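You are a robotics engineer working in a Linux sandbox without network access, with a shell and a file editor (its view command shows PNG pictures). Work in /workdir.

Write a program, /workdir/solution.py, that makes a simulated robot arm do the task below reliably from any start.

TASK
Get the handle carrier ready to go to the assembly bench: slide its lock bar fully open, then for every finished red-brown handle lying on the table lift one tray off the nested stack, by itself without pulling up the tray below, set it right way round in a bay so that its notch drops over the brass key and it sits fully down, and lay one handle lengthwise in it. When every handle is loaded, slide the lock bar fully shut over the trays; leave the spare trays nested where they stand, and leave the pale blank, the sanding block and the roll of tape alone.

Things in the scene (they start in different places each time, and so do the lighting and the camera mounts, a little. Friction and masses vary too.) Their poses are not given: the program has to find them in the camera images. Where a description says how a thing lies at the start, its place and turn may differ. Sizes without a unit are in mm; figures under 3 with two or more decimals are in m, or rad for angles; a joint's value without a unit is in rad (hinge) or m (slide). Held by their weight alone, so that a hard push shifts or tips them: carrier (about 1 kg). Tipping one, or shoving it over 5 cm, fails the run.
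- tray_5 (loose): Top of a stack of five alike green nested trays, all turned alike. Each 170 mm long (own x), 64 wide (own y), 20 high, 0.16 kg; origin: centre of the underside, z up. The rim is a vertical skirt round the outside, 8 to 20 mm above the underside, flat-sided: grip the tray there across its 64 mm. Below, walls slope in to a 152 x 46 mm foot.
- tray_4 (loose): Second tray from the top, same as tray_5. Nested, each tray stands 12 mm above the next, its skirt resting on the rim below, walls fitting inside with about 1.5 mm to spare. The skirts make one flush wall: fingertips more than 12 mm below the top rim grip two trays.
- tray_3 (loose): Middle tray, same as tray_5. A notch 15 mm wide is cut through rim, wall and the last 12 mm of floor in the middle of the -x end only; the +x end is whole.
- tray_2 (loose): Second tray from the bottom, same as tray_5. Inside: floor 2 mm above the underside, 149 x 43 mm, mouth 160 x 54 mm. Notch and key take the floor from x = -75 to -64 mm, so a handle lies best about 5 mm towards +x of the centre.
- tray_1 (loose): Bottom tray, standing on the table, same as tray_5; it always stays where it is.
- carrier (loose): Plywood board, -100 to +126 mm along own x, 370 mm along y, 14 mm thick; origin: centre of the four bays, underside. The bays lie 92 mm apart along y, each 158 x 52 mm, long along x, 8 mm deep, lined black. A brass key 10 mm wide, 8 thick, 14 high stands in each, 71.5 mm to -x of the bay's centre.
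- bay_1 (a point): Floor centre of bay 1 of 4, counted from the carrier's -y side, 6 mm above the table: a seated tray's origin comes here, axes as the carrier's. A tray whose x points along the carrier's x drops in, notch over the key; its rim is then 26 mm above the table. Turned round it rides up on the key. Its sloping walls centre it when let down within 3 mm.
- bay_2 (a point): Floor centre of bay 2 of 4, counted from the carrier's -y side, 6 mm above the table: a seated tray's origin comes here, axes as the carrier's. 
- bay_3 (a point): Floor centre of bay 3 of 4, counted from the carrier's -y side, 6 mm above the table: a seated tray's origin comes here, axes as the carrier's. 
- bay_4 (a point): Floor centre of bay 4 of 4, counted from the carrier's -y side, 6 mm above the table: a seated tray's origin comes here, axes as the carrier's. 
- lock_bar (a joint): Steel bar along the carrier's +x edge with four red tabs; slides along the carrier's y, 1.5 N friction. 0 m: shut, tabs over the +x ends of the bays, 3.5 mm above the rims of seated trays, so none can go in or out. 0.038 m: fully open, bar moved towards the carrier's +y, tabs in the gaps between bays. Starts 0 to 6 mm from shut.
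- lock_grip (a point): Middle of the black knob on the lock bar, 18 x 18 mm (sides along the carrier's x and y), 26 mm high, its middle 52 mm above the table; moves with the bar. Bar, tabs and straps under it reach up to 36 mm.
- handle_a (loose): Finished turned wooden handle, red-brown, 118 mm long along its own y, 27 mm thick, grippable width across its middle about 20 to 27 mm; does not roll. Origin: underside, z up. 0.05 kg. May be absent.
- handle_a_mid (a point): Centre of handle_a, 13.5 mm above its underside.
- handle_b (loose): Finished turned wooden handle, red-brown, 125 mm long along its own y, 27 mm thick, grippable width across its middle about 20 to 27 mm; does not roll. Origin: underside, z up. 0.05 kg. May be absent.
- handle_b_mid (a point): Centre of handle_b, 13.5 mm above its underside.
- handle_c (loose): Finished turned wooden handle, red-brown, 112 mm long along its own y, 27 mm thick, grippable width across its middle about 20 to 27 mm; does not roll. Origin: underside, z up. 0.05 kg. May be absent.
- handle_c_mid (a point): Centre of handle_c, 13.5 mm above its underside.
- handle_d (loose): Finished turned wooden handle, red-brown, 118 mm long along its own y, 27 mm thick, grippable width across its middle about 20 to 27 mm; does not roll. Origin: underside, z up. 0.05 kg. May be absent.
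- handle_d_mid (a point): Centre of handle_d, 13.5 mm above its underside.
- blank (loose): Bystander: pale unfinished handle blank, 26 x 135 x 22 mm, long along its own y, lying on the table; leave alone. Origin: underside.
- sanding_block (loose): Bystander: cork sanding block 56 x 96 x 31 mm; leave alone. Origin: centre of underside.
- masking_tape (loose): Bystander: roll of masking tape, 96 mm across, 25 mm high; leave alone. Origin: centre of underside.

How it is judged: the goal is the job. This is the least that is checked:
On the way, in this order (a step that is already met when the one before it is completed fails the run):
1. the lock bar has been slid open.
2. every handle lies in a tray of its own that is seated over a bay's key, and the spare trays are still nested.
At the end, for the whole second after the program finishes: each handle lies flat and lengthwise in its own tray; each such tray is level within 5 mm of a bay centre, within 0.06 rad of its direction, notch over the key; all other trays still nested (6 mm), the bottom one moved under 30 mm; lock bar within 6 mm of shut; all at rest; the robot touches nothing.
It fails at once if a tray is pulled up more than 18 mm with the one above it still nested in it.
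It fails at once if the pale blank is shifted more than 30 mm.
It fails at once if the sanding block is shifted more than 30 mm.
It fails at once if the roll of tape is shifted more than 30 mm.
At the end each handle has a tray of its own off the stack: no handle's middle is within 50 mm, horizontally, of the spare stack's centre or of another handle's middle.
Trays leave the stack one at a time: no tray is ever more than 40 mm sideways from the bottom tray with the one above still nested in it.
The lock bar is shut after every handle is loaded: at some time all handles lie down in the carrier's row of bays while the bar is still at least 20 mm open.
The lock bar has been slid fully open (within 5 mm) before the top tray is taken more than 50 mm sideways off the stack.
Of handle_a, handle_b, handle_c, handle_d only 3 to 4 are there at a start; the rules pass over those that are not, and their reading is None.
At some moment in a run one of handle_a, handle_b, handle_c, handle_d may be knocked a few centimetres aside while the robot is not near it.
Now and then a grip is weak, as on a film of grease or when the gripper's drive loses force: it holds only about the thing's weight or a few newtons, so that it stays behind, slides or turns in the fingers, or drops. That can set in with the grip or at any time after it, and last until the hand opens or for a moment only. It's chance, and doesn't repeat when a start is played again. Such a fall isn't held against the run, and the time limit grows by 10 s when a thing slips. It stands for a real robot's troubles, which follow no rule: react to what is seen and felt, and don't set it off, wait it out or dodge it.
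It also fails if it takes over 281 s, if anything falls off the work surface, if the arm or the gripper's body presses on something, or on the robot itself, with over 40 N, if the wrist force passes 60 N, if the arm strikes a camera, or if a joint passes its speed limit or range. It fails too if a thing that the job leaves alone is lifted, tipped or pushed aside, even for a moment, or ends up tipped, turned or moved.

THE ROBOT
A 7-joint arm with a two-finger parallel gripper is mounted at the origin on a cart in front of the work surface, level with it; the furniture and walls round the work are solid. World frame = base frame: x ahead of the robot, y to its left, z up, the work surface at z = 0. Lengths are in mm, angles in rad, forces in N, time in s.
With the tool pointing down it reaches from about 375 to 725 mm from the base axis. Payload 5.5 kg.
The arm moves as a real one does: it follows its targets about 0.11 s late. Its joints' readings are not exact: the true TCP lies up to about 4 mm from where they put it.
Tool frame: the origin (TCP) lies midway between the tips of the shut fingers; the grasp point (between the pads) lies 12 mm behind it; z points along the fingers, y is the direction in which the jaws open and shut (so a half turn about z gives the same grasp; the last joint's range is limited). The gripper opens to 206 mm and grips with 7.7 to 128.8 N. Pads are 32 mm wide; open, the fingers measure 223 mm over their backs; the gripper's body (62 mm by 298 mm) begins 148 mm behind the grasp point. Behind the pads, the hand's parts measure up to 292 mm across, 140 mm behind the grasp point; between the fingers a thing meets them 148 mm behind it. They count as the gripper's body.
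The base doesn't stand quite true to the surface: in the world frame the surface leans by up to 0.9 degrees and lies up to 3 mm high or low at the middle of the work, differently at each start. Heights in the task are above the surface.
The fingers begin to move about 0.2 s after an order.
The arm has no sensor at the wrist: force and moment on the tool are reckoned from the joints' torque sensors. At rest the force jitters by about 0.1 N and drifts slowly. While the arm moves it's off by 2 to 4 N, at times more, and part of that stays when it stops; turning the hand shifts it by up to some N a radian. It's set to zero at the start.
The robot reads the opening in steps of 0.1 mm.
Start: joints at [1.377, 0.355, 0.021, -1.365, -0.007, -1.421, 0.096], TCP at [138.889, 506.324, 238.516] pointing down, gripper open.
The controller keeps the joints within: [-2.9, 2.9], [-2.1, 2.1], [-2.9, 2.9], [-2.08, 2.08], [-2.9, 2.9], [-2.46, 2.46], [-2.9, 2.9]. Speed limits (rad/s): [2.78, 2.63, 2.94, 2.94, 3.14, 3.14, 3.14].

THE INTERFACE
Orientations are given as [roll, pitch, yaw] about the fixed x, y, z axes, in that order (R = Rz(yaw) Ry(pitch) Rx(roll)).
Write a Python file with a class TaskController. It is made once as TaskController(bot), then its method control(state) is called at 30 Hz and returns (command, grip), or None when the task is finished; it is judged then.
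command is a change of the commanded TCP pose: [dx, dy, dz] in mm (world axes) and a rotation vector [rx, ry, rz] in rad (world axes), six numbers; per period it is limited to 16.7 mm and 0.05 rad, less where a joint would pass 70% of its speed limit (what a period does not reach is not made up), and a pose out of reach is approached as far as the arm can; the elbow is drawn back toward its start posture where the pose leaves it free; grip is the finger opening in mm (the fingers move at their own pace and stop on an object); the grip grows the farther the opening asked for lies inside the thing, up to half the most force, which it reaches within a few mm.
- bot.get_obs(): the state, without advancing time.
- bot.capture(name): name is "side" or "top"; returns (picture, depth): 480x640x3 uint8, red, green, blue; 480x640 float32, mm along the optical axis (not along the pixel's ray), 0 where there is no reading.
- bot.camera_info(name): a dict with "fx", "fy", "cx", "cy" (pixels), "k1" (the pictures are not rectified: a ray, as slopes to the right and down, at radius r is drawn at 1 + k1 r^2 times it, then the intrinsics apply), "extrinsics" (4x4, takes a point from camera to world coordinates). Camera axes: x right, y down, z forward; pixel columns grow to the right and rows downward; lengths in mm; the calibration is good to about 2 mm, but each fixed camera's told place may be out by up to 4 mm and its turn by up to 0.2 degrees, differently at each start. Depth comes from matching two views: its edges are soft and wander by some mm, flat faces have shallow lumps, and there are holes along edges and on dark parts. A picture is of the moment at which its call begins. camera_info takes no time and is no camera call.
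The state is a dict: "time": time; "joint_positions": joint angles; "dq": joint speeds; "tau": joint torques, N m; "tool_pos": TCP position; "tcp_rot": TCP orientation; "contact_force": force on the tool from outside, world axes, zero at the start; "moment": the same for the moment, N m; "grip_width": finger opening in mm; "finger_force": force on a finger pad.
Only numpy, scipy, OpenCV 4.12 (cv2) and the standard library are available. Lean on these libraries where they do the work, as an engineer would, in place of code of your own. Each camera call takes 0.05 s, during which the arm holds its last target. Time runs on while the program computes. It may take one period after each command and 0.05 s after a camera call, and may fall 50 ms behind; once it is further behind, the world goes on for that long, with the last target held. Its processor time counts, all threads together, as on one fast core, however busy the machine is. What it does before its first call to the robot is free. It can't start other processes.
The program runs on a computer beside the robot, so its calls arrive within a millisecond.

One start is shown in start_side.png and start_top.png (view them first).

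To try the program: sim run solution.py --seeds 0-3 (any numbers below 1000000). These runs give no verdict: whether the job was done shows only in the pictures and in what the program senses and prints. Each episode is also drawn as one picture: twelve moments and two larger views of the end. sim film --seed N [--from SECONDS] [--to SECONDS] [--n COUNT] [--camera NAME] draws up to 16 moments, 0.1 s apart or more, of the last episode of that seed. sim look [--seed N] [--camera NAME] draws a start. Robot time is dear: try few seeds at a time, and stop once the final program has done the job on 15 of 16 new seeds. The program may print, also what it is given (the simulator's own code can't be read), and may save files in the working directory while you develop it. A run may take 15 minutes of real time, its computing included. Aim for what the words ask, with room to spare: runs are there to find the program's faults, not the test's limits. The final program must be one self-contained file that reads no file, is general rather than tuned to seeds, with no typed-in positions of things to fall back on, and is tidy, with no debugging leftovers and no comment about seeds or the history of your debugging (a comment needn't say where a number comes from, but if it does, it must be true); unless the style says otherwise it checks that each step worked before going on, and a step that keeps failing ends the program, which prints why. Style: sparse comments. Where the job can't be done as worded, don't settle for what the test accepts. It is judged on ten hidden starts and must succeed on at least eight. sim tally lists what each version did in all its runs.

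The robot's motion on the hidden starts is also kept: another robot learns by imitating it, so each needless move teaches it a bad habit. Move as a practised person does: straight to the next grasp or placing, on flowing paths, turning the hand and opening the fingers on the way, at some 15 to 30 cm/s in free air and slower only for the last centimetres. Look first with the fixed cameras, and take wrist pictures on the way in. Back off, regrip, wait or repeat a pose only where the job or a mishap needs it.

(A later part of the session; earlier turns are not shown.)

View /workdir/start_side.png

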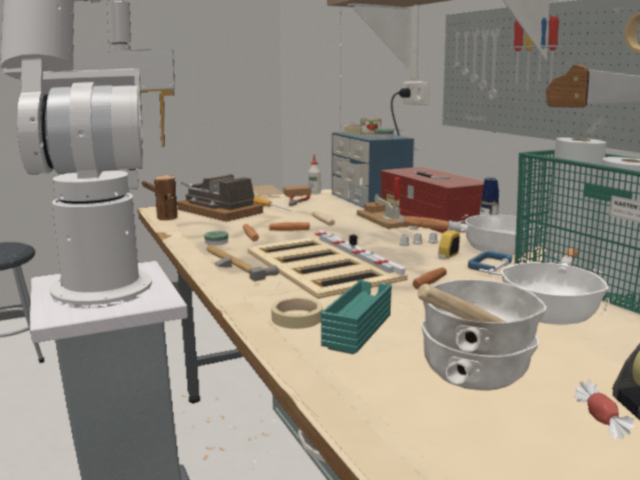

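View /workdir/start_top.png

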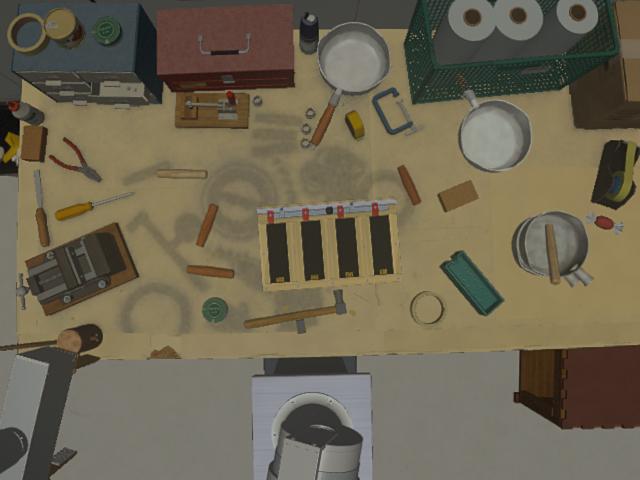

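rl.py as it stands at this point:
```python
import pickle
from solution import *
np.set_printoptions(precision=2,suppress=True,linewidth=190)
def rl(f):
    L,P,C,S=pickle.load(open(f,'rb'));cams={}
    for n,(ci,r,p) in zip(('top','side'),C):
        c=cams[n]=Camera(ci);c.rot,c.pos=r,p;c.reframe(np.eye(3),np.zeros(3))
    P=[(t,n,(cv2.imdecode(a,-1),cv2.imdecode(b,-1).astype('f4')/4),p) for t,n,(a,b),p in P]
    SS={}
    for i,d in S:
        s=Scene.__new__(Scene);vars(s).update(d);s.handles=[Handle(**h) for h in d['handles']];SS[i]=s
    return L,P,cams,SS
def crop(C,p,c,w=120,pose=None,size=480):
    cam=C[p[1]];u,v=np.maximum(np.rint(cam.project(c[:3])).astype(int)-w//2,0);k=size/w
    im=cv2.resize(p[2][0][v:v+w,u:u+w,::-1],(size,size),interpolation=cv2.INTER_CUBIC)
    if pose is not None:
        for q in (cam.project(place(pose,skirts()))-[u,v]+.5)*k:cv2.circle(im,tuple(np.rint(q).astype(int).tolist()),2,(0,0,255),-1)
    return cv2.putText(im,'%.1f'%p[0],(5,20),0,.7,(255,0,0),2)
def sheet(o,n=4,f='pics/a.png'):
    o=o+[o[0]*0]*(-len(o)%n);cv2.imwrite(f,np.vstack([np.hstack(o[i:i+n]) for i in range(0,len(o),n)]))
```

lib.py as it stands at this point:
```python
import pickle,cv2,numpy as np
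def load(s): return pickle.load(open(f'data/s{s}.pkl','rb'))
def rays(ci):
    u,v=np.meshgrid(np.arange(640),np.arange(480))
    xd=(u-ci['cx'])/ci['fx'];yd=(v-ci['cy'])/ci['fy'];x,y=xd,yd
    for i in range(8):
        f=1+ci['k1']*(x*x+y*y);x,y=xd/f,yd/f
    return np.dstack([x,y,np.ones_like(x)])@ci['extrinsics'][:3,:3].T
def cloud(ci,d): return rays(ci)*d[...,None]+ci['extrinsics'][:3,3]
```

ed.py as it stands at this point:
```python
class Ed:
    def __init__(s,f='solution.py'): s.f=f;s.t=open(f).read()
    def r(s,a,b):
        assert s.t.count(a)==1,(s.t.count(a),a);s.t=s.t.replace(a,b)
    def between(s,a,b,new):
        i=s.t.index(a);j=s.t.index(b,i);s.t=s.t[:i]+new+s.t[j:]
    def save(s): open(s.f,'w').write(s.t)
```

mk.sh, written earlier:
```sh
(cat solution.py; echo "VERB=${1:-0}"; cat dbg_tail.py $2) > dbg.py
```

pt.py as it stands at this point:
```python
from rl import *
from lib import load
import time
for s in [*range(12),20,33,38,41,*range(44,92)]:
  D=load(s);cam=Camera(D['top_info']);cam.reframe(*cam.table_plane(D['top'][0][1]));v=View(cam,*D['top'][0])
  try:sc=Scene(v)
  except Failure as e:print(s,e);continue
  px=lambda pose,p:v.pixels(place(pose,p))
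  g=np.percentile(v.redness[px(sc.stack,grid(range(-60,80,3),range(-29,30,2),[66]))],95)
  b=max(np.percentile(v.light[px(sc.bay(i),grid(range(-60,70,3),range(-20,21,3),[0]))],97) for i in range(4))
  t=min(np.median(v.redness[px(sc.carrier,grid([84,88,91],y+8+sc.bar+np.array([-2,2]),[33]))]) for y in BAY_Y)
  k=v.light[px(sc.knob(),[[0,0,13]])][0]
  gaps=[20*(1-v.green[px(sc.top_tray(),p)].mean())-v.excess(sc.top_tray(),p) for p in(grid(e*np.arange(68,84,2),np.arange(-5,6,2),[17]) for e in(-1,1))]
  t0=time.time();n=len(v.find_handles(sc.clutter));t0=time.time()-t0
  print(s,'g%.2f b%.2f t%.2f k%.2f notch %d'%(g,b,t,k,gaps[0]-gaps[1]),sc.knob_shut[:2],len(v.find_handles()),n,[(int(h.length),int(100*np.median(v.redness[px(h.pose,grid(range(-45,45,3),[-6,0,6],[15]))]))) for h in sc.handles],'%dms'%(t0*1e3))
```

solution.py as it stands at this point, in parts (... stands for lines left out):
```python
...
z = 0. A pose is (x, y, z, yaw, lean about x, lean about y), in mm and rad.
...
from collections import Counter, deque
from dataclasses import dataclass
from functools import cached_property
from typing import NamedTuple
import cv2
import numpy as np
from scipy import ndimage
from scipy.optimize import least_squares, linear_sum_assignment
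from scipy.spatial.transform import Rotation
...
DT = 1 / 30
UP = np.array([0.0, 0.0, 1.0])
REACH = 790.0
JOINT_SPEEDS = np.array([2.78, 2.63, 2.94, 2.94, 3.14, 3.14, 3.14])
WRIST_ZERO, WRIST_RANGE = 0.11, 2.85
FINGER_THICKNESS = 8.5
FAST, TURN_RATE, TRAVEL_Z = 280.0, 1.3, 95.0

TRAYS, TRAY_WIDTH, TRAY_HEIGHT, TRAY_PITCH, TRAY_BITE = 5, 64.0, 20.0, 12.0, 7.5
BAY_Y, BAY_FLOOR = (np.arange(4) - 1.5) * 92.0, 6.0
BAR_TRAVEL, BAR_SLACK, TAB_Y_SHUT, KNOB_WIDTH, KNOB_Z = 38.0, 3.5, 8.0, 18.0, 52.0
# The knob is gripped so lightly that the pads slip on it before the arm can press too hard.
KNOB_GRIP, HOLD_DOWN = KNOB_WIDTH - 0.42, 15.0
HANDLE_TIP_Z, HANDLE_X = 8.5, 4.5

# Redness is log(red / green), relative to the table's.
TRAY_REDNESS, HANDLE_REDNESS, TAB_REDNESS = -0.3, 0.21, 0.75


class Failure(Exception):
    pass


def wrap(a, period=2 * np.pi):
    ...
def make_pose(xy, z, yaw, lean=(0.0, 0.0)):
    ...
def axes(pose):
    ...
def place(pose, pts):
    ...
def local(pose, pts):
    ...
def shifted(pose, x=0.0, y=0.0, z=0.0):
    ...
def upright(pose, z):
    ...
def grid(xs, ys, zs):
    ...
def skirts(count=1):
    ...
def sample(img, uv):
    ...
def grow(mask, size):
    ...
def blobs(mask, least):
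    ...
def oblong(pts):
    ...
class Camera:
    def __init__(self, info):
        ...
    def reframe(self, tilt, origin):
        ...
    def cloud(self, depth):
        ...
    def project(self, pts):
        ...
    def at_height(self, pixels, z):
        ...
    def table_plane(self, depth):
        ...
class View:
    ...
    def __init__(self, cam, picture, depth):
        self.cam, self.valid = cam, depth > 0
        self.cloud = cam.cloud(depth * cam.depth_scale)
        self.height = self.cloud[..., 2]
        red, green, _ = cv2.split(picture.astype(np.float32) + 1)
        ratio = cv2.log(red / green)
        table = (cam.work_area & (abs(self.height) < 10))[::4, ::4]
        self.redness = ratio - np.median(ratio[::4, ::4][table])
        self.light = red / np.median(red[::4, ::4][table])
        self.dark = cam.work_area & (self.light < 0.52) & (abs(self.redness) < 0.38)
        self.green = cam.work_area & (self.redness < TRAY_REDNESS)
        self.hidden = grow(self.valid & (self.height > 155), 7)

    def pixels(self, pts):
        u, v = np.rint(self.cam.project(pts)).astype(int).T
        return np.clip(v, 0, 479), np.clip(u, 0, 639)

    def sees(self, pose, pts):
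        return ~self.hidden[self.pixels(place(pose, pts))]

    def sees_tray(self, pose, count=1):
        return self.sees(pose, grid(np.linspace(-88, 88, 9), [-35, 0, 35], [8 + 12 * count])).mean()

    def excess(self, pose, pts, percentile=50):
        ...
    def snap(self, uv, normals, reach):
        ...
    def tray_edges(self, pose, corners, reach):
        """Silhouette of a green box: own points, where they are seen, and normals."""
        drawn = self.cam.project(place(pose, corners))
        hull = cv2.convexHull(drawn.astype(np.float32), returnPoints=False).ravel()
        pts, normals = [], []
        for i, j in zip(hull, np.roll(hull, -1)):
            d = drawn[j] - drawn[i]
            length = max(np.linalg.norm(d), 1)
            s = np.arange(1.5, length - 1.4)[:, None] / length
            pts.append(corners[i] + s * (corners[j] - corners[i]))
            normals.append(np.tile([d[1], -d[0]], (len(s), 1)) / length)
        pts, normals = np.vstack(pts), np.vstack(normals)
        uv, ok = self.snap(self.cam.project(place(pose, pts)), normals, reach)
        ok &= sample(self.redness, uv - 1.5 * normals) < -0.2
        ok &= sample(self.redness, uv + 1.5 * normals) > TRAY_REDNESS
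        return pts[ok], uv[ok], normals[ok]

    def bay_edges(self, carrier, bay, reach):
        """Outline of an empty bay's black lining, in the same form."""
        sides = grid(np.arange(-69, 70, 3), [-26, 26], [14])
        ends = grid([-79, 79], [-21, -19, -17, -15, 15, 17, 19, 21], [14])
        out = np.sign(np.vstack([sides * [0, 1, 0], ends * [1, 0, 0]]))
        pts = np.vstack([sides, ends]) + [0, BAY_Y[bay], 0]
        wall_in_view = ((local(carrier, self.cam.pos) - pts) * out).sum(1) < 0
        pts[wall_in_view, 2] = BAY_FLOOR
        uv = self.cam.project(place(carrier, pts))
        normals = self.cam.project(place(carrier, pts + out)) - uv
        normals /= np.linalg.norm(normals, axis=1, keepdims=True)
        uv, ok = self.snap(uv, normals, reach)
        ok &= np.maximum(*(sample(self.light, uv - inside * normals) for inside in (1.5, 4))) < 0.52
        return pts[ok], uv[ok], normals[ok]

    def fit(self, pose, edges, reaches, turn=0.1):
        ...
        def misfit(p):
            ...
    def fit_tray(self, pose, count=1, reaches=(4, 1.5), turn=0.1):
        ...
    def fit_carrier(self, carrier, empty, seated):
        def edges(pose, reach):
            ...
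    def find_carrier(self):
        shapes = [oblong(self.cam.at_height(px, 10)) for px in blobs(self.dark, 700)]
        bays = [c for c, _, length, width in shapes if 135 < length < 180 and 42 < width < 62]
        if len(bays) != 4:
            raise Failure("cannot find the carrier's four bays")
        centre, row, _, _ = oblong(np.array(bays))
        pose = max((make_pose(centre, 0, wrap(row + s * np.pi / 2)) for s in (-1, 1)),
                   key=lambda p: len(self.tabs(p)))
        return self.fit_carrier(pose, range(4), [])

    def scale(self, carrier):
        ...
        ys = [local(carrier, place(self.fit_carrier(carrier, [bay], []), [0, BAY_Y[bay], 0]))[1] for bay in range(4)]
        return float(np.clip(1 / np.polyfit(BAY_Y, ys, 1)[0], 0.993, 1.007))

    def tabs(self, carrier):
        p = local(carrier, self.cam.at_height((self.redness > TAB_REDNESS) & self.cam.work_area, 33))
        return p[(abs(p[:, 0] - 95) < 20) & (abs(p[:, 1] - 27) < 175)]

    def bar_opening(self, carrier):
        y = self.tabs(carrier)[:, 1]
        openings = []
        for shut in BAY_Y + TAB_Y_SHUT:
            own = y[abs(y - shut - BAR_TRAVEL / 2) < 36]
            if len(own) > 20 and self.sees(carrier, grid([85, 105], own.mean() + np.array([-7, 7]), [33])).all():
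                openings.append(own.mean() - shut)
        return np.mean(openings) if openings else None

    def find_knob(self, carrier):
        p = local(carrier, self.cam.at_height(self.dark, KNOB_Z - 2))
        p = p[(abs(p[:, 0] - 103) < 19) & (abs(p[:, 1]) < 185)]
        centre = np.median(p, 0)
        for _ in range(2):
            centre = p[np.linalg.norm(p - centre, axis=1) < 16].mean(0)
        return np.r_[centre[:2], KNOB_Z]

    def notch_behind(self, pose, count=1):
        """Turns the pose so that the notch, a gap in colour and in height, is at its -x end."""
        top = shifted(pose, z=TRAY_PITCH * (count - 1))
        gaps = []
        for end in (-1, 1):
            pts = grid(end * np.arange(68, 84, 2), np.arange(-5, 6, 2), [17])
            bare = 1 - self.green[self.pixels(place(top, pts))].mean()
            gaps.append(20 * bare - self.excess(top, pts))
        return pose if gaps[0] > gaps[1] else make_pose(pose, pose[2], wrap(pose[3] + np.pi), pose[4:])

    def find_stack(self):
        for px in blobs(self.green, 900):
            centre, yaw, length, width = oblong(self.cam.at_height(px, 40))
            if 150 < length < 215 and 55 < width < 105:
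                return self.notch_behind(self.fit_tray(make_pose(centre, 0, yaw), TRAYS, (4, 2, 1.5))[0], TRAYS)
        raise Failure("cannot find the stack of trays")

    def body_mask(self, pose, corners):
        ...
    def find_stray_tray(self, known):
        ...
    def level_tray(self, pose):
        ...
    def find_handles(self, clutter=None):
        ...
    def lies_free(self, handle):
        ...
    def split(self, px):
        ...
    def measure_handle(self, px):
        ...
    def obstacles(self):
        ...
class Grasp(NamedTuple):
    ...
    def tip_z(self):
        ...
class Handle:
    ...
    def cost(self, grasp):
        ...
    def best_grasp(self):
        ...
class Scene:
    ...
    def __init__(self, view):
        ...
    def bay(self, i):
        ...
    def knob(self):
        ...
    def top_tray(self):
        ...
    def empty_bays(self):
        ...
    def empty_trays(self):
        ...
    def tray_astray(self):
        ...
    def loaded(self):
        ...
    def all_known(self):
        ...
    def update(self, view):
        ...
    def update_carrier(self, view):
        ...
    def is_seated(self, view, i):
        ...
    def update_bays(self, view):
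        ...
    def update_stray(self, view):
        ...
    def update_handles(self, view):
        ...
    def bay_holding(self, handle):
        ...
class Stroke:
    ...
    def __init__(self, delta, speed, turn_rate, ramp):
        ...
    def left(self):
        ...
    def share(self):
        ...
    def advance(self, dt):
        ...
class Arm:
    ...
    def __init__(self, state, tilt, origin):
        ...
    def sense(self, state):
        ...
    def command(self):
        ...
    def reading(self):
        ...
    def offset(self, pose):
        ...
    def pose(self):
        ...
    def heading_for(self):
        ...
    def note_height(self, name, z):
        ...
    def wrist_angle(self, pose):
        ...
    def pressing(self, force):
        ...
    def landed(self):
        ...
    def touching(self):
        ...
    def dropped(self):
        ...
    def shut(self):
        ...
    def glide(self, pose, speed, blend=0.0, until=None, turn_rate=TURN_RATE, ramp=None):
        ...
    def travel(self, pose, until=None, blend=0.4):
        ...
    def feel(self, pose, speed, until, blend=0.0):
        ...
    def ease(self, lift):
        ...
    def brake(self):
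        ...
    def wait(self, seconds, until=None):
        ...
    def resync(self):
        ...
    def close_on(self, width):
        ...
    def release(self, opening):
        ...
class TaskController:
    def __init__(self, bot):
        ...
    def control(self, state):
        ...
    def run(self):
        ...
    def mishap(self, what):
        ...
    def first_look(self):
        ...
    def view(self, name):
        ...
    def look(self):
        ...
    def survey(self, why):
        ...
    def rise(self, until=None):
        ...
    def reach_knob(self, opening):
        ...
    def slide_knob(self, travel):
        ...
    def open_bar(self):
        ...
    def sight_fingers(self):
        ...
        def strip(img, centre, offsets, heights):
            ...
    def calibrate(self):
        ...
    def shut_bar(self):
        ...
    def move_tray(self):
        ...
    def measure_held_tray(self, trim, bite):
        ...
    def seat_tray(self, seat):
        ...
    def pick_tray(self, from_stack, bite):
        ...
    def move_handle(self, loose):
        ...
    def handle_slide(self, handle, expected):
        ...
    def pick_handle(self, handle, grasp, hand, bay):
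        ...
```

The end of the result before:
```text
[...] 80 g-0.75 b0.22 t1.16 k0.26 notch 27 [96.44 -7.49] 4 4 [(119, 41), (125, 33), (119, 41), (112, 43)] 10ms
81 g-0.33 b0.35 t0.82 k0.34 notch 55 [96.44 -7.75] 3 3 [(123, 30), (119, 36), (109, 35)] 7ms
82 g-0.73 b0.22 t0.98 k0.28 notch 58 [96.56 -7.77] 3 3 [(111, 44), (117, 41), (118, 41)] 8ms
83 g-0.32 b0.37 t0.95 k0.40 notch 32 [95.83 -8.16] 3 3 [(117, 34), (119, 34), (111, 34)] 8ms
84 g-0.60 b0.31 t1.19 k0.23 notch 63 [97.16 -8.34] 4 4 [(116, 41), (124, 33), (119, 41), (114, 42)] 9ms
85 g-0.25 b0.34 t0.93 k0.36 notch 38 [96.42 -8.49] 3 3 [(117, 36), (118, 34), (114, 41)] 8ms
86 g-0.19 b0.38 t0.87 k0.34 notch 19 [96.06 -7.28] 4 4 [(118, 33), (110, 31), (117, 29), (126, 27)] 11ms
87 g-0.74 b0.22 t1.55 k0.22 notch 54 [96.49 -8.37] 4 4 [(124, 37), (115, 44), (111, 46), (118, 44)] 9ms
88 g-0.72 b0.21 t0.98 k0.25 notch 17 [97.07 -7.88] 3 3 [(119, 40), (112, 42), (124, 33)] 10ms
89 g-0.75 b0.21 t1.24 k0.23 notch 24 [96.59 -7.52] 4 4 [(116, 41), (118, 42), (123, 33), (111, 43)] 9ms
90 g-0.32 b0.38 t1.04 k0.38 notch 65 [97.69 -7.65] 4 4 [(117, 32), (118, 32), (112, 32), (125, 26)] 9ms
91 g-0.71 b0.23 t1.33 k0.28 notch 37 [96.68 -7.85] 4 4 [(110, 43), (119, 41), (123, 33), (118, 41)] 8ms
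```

```bash
cd /workdir; python3 - <<'E'
from rl import *
import solution
from lib import load
solution.TRAY_REDNESS=-.12
o=[]
for s in(71,20,86,46,68,74,8,75):
  D=load(s);cam=Camera(D['top_info']);cam.reframe(*cam.table_plane(D['top'][0][1]));v=View(cam,*D['top'][0]);p=v.find_stack()
  g=grid(-np.arange(-110,110,.5),-np.arange(-78,78,.5),[66]);uv=cam.project(place(p,g)).reshape(440,312,2).astype('f4')
  h=cv2.applyColorMap(np.clip(v.height*3.3,0,255).astype('u1'),cv2.COLORMAP_TURBO);h[~v.valid]=0
  o+=[cv2.remap(a,uv[...,0],uv[...,1],0) for a in(D['top'][0][0][...,::-1].copy(),cv2.applyColorMap(np.clip(-v.redness*500,0,255).astype('u1'),cv2.COLORMAP_TURBO),h)]
sheet(o,6)
E
```

View /workdir/pics/a.png

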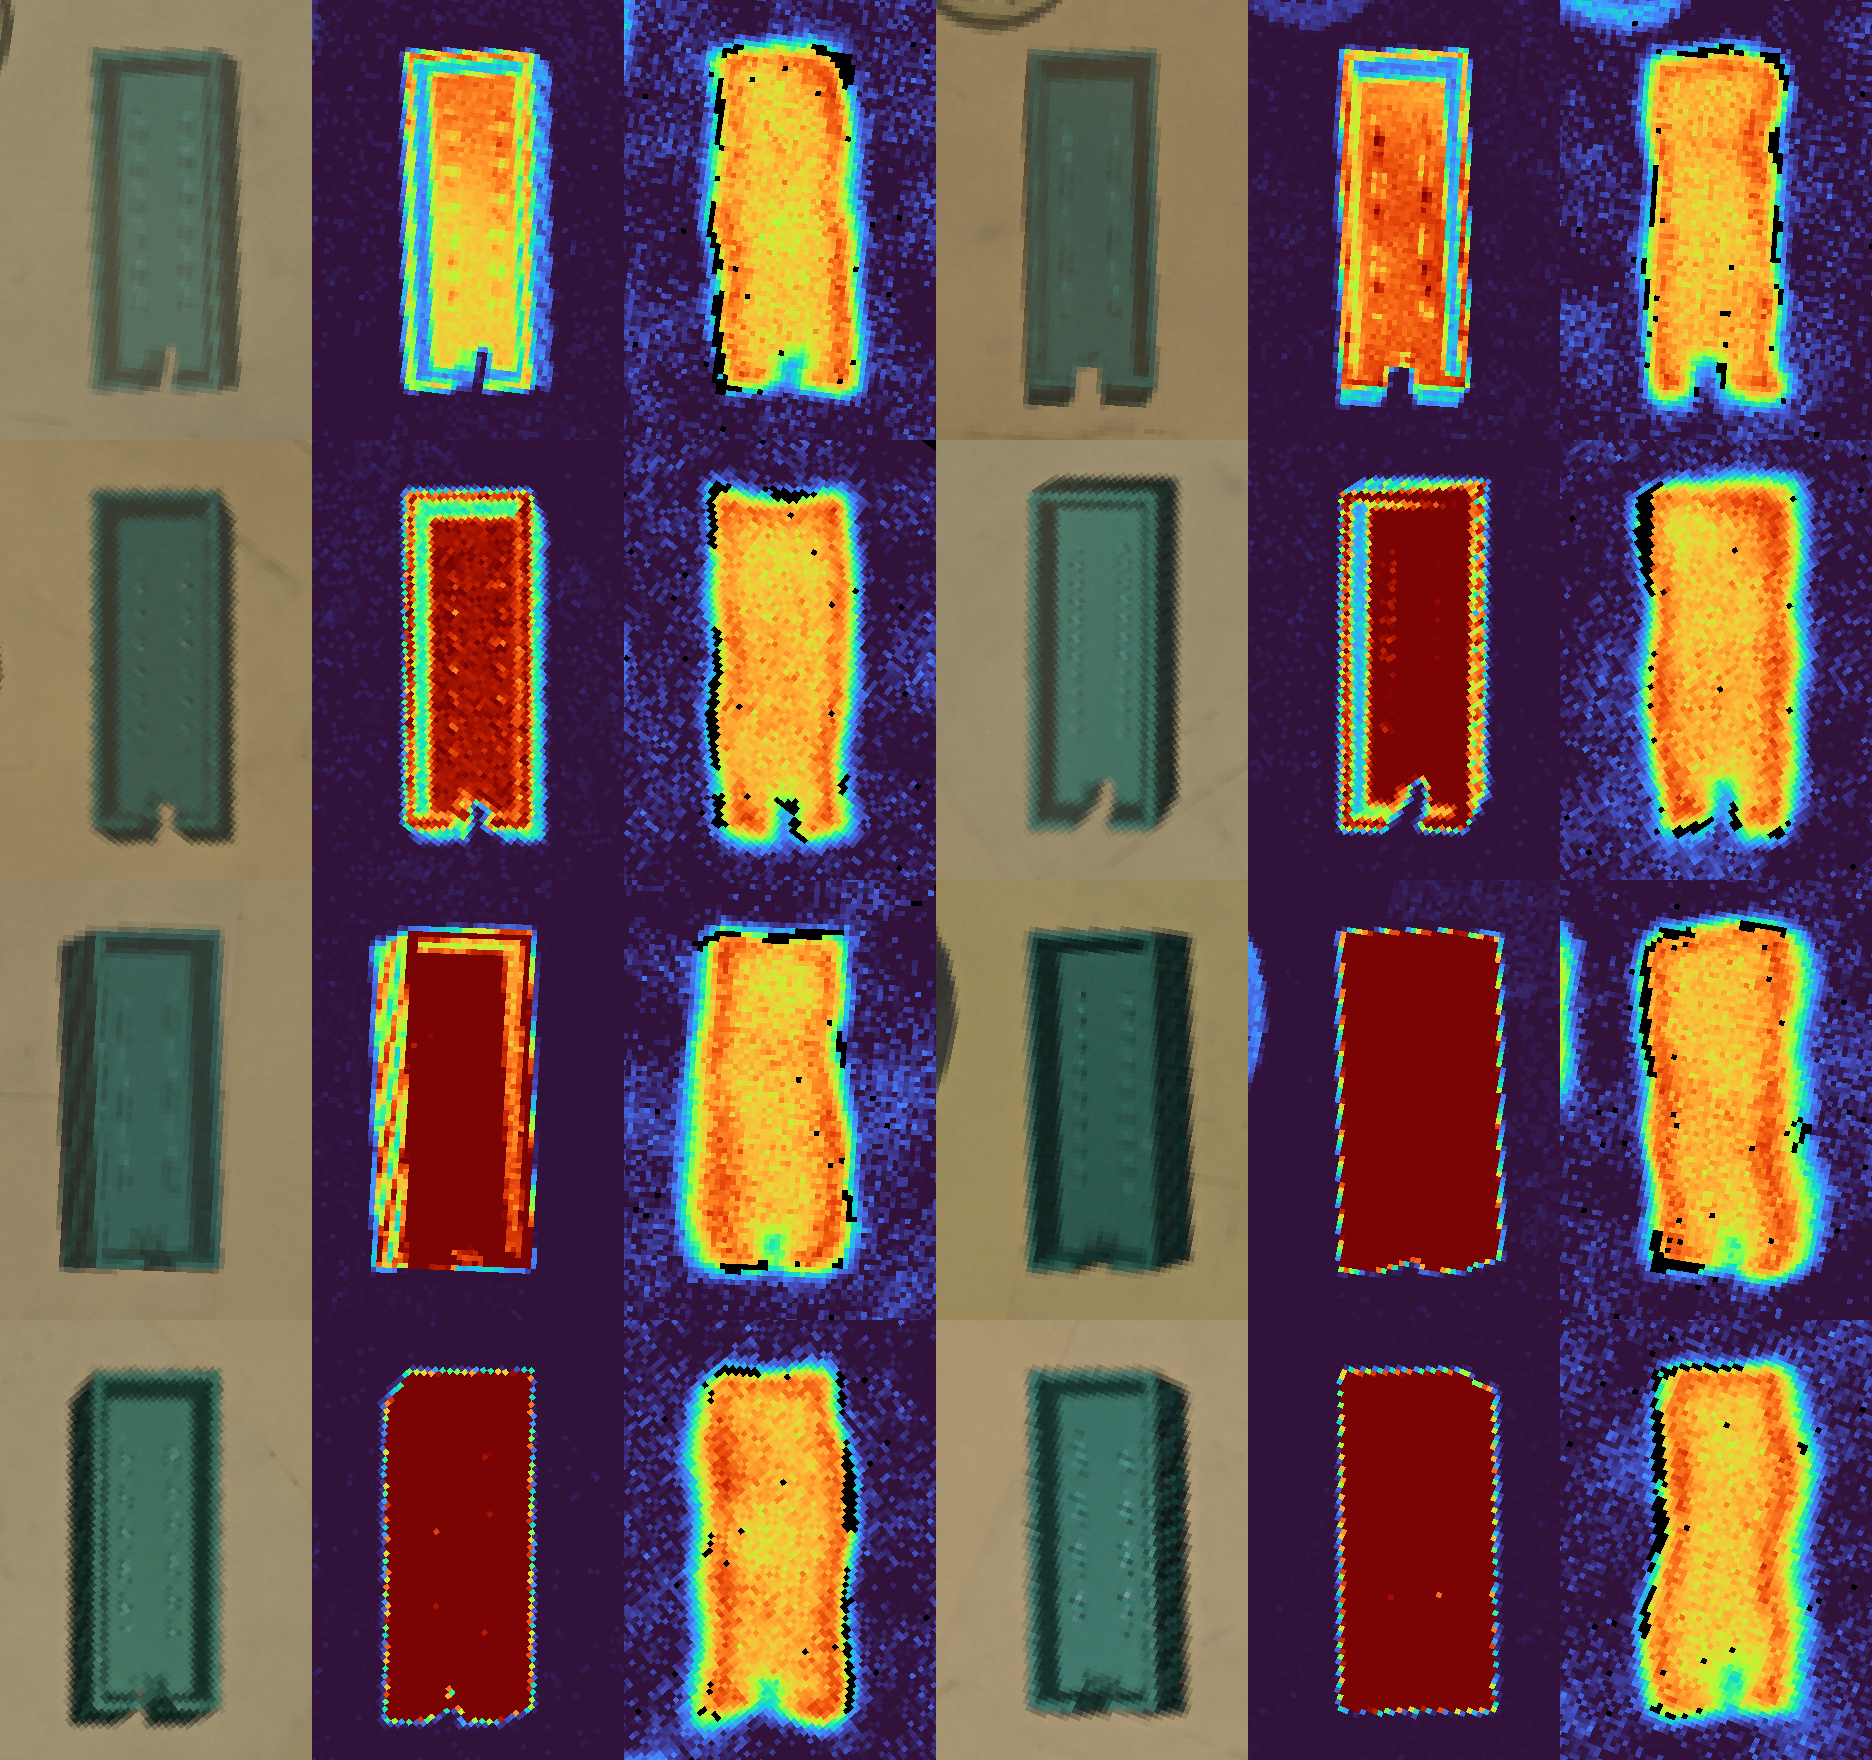

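```bash
cd /workdir; python3 - <<'E'
from ed import Ed
e=Ed()
e.r("= -0.3, 0.21, 0.75","= -0.26, 0.21, 0.75")
e.r("        self.dark = cam.work_area & (self.light < 0.52) & (abs(self.redness) < 0.38)\n","")
e.r('''        ok &= sample(self.redness, uv - 1.5 * normals) < -0.2
''','''        # Under glare a tray's shaded walls look grey, though never as dark as a bay's lining.
        inside = uv - 1.5 * normals
        ok &= sample(self.redness, inside) < np.interp(sample(self.light, inside), [0.25, 0.45], [-0.22, -0.05])
        ok &= np.min([sample(self.redness, uv - d * normals) for d in (1.5, 5, 8, 11)], 0) < TRAY_REDNESS + 0.04
''')
e.r("for inside in (1.5, 4))) < 0.52","for inside in (1.5, 4))) < 0.66")
e.between("        shapes = [oblong(","        centre, row,",'''        for level in (0.52, 0.62, 0.72, 0.42):
            dark = self.cam.work_area & (self.light < level) & (abs(self.redness) < 0.38)
            shapes = [oblong(self.cam.at_height(px, 10)) for px in blobs(dark, 700)]
            bays = [c for c, _, length, width in shapes if 140 < length < 175 and 45 < width < 60]
            bays = [c for c in bays if any(abs(np.linalg.norm(c - other) - BAY_PITCH) < 6 for other in bays)]
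            if len(bays) == 4:
                break
        else:
            raise Failure("cannot find the carrier's four bays")
''')
e.r("BAY_Y, BAY_FLOOR = (np.arange(4) - 1.5) * 92.0, 6.0","BAY_PITCH, BAY_FLOOR = 92.0, 6.0\nBAY_Y = (np.arange(4) - 1.5) * BAY_PITCH")
e.r("key=lambda p: len(self.tabs(p)))","key=lambda p: np.percentile(self.on(self.redness, p, grid([88, 94, 100], range(-150, 170), [33])), 93))")
e.between("    def tabs(","    def notch_behind",'''    def bar_opening(self, carrier):
        """From the red tabs in view; None if there are none."""
        openings = []
        for shut in BAY_Y + TAB_Y_SHUT:
            pts = grid(np.arange(83, 106, 2), shut + np.arange(-16, BAR_TRAVEL + 17), [33])
            red = self.on(self.redness, carrier, pts)
            peak = np.percentile(red, 92)
            y = pts[red >= min(0.55 * peak, peak), 1]
            if peak > 0.35 and y.std() < 6 and self.sees(carrier, grid([88, 102], [y.min(), y.max()], [33])).all():
                openings.append(y.mean() - shut)
        return np.median(openings) if openings else None

    def find_knob(self, carrier):
        pts = grid(range(82, 124), range(-180, 180), [KNOB_Z])
        light = self.on(self.light, carrier, pts)
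        darkest = ndimage.uniform_filter(light.reshape(-1, 360), 15, mode="constant", cval=1).argmin()
        near = abs(pts - pts[darkest]).max(1) < 14
        return pts[near & (light < (light[darkest] + np.median(light)) / 2)].mean(0)

''')
e.r("    def sees(self",'''    def on(self, img, pose, pts):
        return sample(img, self.cam.project(place(pose, pts)))

    def sees(self''')
e.r('''            gaps.append(20 * bare - self.excess(top, pts))''','''            floor = grid(end * np.arange(60, 73, 2), np.arange(-12, 13, 2), [2])
            gaps.append((20 if count == 1 else 5) * bare - self.excess(top, pts) - self.excess(top, floor, 10))''')
e.r("for px in blobs(self.green, 900):","for px in blobs(self.cam.work_area & (self.redness < TRAY_REDNESS / 2) & (self.light < 0.85), 900):")
e.r("if 150 < length < 215 and 55 < width < 105:","if 150 < length < 215 and 55 < width < 105 and np.percentile(self.redness[px], 30) < -0.2:")
e.save()
e=Ed('pt.py');e.between("  gaps=","  t0=","  T=sc.top_tray();gaps=[-v.excess(T,grid(e*np.arange(68,84,2),np.arange(-5,6,2),[17]))-v.excess(T,grid(e*np.arange(60,73,2),np.arange(-12,13,2),[2]),10) for e in(-1,1)]\n")
e.t=e.t[:e.t.index("  print(s,'g")]+"  print(s,'notch %d pts %d bar %.1f'%(gaps[0]-gaps[1],len(v.fit_tray(sc.stack,5)[1]),sc.bar),sc.knob_shut[:2].round(1),len(sc.handles),n,'%.2f'%sc.carrier[3],end=' | ' if s%2 else '\\n')\n"
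e.save()
E
python3 pt.py; sh mk.sh 0; sim run dbg.py --seeds 20,26,32,41,71 | grep -v drawn
```

```text
0 notch 70 pts 169 bar 2.9 [96.1 -8. ] 3 3 -0.15
1 notch 39 pts 174 bar 5.0 [97.  -7.5] 4 4 0.13 | 2 notch 46 pts 169 bar 3.4 [96.7 -8.1] 3 3 -0.12
3 notch 40 pts 167 bar 3.6 [97.3 -7.9] 3 3 0.02 | 4 notch 39 pts 169 bar 2.0 [95.8 -8.1] 3 3 -0.13
5 notch 61 pts 156 bar 3.1 [95.8 -8. ] 3 3 -0.07 | 6 notch 36 pts 174 bar 4.8 [96.9 -7.7] 4 4 -0.04
7 notch 55 pts 168 bar 4.8 [97.4 -8.1] 4 4 -0.08 | 8 notch 29 pts 168 bar 0.5 [96.2 -7.9] 4 4 0.09
9 notch 74 pts 165 bar 4.2 [95.5 -7.7] 4 4 0.08 | 10 notch 64 pts 165 bar 2.4 [95.8 -7.8] 3 3 -0.11
11 notch 63 pts 171 bar 1.9 [96.4 -8. ] 4 4 -0.14 | 20 notch 54 pts 160 bar 0.1 [97.4 -7.3] 3 3 0.01
33 notch 60 pts 171 bar 0.7 [96.4 -7.5] 3 3 -0.08 | 38 notch 77 pts 170 bar 1.8 [96.8 -8.6] 4 4 0.04
41 notch 19 pts 165 bar 0.5 [95.5 -7.8] 4 4 0.10 | 44 notch 41 pts 171 bar 1.7 [96.8 -8. ] 3 3 0.14
45 notch 40 pts 170 bar 4.3 [96.1 -7.9] 4 4 0.09 | 46 notch 58 pts 168 bar 3.9 [96.  -8.1] 3 3 0.04
47 notch 45 pts 173 bar 1.7 [96.5 -7.8] 4 4 -0.12 | 48 notch 55 pts 168 bar 0.3 [96.4 -7.8] 3 3 0.06
49 notch 67 pts 166 bar 4.9 [96.8 -7.5] 3 3 0.03 | 50 notch 94 pts 168 bar 1.7 [97.1 -8.1] 3 3 0.14
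51 notch 79 pts 163 bar 1.7 [97.  -7.7] 3 3 -0.01 | 52 notch 65 pts 167 bar 4.4 [97.2 -8.1] 4 4 -0.15
53 notch 39 pts 169 bar 6.0 [96.1 -8.1] 3 3 0.13 | 54 notch 60 pts 164 bar 1.5 [97.  -7.7] 4 4 0.02
55 notch 27 pts 169 bar 5.7 [96.3 -8.3] 3 3 -0.08 | 56 notch 31 pts 169 bar 4.4 [96.4 -7.9] 4 4 0.07
57 notch 67 pts 169 bar 3.9 [96.3 -7.9] 3 3 -0.05 | 58 notch 53 pts 153 bar 4.2 [96.  -7.9] 3 3 -0.08
59 notch 60 pts 165 bar 1.5 [96.5 -7.7] 3 3 -0.04 | 60 notch 50 pts 172 bar 0.7 [95.3 -8. ] 4 4 0.15
61 notch 75 pts 168 bar 6.0 [96.7 -8. ] 4 4 0.06 | 62 notch 50 pts 168 bar 0.6 [96.1 -7.9] 4 4 -0.06
63 notch 67 pts 160 bar 4.5 [96.9 -7.8] 4 4 0.00 | 64 notch 68 pts 158 bar 1.0 [95.8 -7.7] 3 3 -0.06
65 notch 44 pts 168 bar 5.5 [96.7 -7.9] 4 4 -0.08 | 66 notch 49 pts 165 bar 5.8 [97.  -8.1] 4 4 0.04
67 notch 30 pts 172 bar 1.0 [97.  -8.1] 4 4 -0.06 | 68 notch 23 pts 171 bar 3.7 [96.6 -7.7] 3 3 0.04
69 notch 60 pts 170 bar 0.7 [96.7 -7.8] 4 4 0.07 | 70 notch 46 pts 168 bar 0.4 [96.  -7.9] 3 3 0.14
71 notch 42 pts 165 bar 2.6 [96.2 -7.7] 4 4 0.04 | 72 notch 62 pts 159 bar 2.7 [96.  -7.9] 3 3 -0.15
73 notch 30 pts 167 bar 0.8 [96.1 -7.8] 4 4 0.15 | 74 notch 18 pts 175 bar 4.3 [97.7 -8. ] 4 4 0.05
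75 notch 34 pts 173 bar 4.0 [96.7 -7.8] 4 4 0.06 | 76 notch 41 pts 168 bar 4.8 [96.  -7.7] 3 3 0.07
77 notch 31 pts 167 bar 1.1 [96.8 -8.2] 3 3 -0.05 | 78 notch 44 pts 170 bar 2.4 [96.7 -8. ] 3 3 0.10
79 notch 67 pts 161 bar 5.3 [95.7 -8. ] 4 4 -0.14 | 80 notch 42 pts 175 bar 2.8 [96.2 -8. ] 4 4 -0.14
81 notch 58 pts 164 bar 5.8 [95.9 -8.2] 3 3 0.03 | 82 notch 63 pts 163 bar 4.7 [96.3 -7.9] 3 3 0.14
83 notch 51 pts 172 bar 5.0 [95.5 -8.1] 3 3 -0.06 | 84 notch 78 pts 170 bar 6.2 [96.3 -8.1] 4 4 0.11
85 notch 58 pts 165 bar 2.0 [96.3 -8. ] 3 3 -0.01 | 86 notch 27 pts 167 bar 0.3 [96.  -7.6] 4 4 -0.04
87 notch 52 pts 165 bar 2.6 [96.5 -8. ] 4 4 -0.00 | 88 notch 25 pts 172 bar 2.1 [96.1 -7.9] 3 3 0.06
89 notch 37 pts 166 bar -0.2 [96.5 -7.7] 4 4 -0.14 | 90 notch 61 pts 166 bar 4.7 [97.1 -8. ] 4 4 -0.02
91 notch 49 pts 169 bar 2.4 [96.3 -8.1] 4 4 -0.06 | seed 20: ran (72.84 s, 0.44 s of it while the program computed)
  peaks (forces smoothed over 0.04 s; joint_speed as a share of its limit): {'wrist_N': 27.06, 'joint_speed': 0.23}
  printed:
    0.0 n 3 stack [ 360.39 -284.05    0.     -1.52] wrist 0.97 bar 0.1
    8.4   bar 37.0 [ 1.53  0.27 -0.  ]
    16.8   seat high 0.7 trim [3.55 0.33]
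    37.8   seat high 0.9 trim [2.25 0.68]
    55.5   seat high 0.5 trim [1.81 0.91]
    71.2 done: 3 handles loaded, lock bar shut
    71.2 off [-1.43  2.81] {'stack': [-280.9, -5.1], 3: [230.6, -4.4]} bar -0.9 car moved [ 2.27  0.43 -0.  ] stack moved [ 0.03  0.17 -0.  ]
    71.2  h [ 5.8 -1.8  2.2] [ 6.6 -1.7  4.2] [ 1.5 -0.9 -6. ]
    71.2 peaks [(4.2, 28), (5.6, 26), (68.0, 28)]
    71.2 data/r_360_-284.pkl
seed 26: ran (104.13 s, 0.67 s of it while the program computed)
  peaks (forces smoothed over 0.04 s; joint_speed as a share of its limit): {'wrist_N': 24.39, 'joint_speed': 0.49}
  printed:
    0.1 n 4 stack [ 405.61 -372.49    0.      2.36] wrist -3.00 bar 3.7
    10.1   bar 37.2 [0.77 6.78 0.  ]
    19.7   seat high -0.9 trim [-4.06 -0.71]
    41.5   seat high 0.9 trim [-2.77 -0.01]
    62.5   seat high 2.2 trim [-2.44  0.83]
    85.0   seat high 1.0 trim [-2.44  0.83]
    102.3 done: 4 handles loaded, lock bar shut
    102.3 off [ 2.24 -5.05] {'stack': [-377.6, -2.6], 3: [83.3, -3.4]} bar 0.2 car moved [2.41 6.14 0.  ] stack moved [-1.2   1.46  0.  ]
    102.3  h [-11.7 -10.5   0.8] [ 7.5 -0.1  3. ] [ 6.5 -0.7  2.7] [ 4.3 -0.5  1.9]
    102.3 peaks [(4.5, 26), (6.0, 23), (99.3, 26)]
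    102.3 data/r_405_-372.pkl
seed 32: ran (102.69 s, 0.59 s of it while the program computed)
  peaks (forces smoothed over 0.04 s; joint_speed as a share of its limit): {'wrist_N': 28.63, 'joint_speed': 0.53}
  printed:
    0.1 n 3 stack [ 354.06 -423.75    0.      2.27] wrist -3.04 bar 4.5
    12.1   bar 37.4 [ 0.87 10.21  0.01]
    23.7   seat high -2.3 trim [-4.82 -0.83]
    47.6   seat high 1.7 trim [-5.99 -0.08]
    69.7   seat high 1.7 trim [-7.37  0.13]
    73.5 the fingers do not get round the handle
    75.8   handle (40, 0, 56, False) z 233.3 w 56.0
    78.4 the fingers do not get round the handle
    80.8   handle (40, 0, 46, False) z 233.2 w 46.0
    83.6 the fingers do not get round the handle
    86.0   handle (40, 0, 37, False) z 233.2 w 37.0
    89.8   handle (0, 6, np.float64(137.63444584633143), True) z 12.3 w 113.5
    100.9 done: 3 handles loaded, lock bar shut
    100.9 off [-2.01 -8.39] {'stack': [-432.9, -3.7], 3: [269.5, -6.0]} bar -0.2 car moved [0.33 8.   0.01] stack moved [-0.97  1.03  0.  ]
    100.9  h [3.6 2.8 3.8] [2.  1.1 4.4] [7.9 0.1 0.6]
    100.9 peaks [(4.5, 32), (6.1, 28), (97.7, 30), (99.3, 30)]
    100.9 data/r_354_-423.pkl
seed 41: ran (93.12 s, 0.59 s of it while the program computed)
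  peaks (forces smoothed over 0.04 s; joint_speed as a share of its limit): {'wrist_N': 29.18, 'joint_speed': 0.26}
  printed:
    0.0 n 4 stack [ 487.92 -465.94    0.     -0.32] wrist -0.33 bar 0.4
    9.0   bar 37.0 [0.14 3.31 0.  ]
    17.6   seat high -0.3 trim [-0.8   0.18]
    37.2   seat high 0.9 trim [-1.35  0.93]
    55.4   seat high 1.0 trim [-1.35  0.93]
    74.3   seat high 1.0 trim [-1.35  0.93]
    91.3 done: 4 handles loaded, lock bar shut
    91.3 off [ 2.38 -1.35] {'stack': [-466.9, -3.7], 3: [121.6, -4.0]} bar -0.8 car moved [-0.82  3.57  0.  ] stack moved [-0.24  0.35 -0.  ]
    91.3  h [ 6.7 -1.1  1. ] [ 6.6 -1.   2.3] [ 6.5 -0.5  3.2] [ 5.6 -0.1  1.1]
    91.3 peaks [(4.5, 30), (6.1, 29), (69.7, 25), (88.9, 29)]
    91.3 data/r_487_-465.pkl
seed 71: stopped at 90.18 s: the force at the wrist passed 60 N (90.18 s, 0.07 s of it while the program computed)
  peaks (forces smoothed over 0.04 s; joint_speed as a share of its limit): {'wrist_N': 60.03, 'joint_speed': 0.42}
  printed:
    0.0 n 4 stack [ 388.36 -274.85    0.     -3.  ] wrist 2.49 bar 2.7
    9.3   bar 37.1 [0.81 4.16 0.  ]
    17.6   seat high 2.9 trim [-1.1  0.3]
    23.2   handle (-14, 0, 56, False) z 7.2 w 18.7
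    38.7   seat high 0.9 trim [-2.91  0.84]
    47.6 the handle did not go fully down
    60.0   seat high 1.0 trim [-2.91  0.84]
    80.2   seat high 1.0 trim [-2.91  0.84]
            89.96 551.36 -128.51  16.71   0.04   0.16   0.38   2.11  -0.91  -1.07   1.46  10.00  18.62  64.36
            89.99 551.36 -128.51  16.45   0.04   0.17   0.37   1.92  -0.84  -1.18   1.61  10.00  18.62  64.36
            90.03 551.36 -128.51  18.03   0.04   0.21   0.36   0.00  -4.04   1.68  26.94  28.50  18.62  64.39
            90.06 551.36 -128.51  18.03   0.04   0.20   0.33  -0.12  -5.98   5.83  48.15  28.50  18.62  64.43
5 run
```

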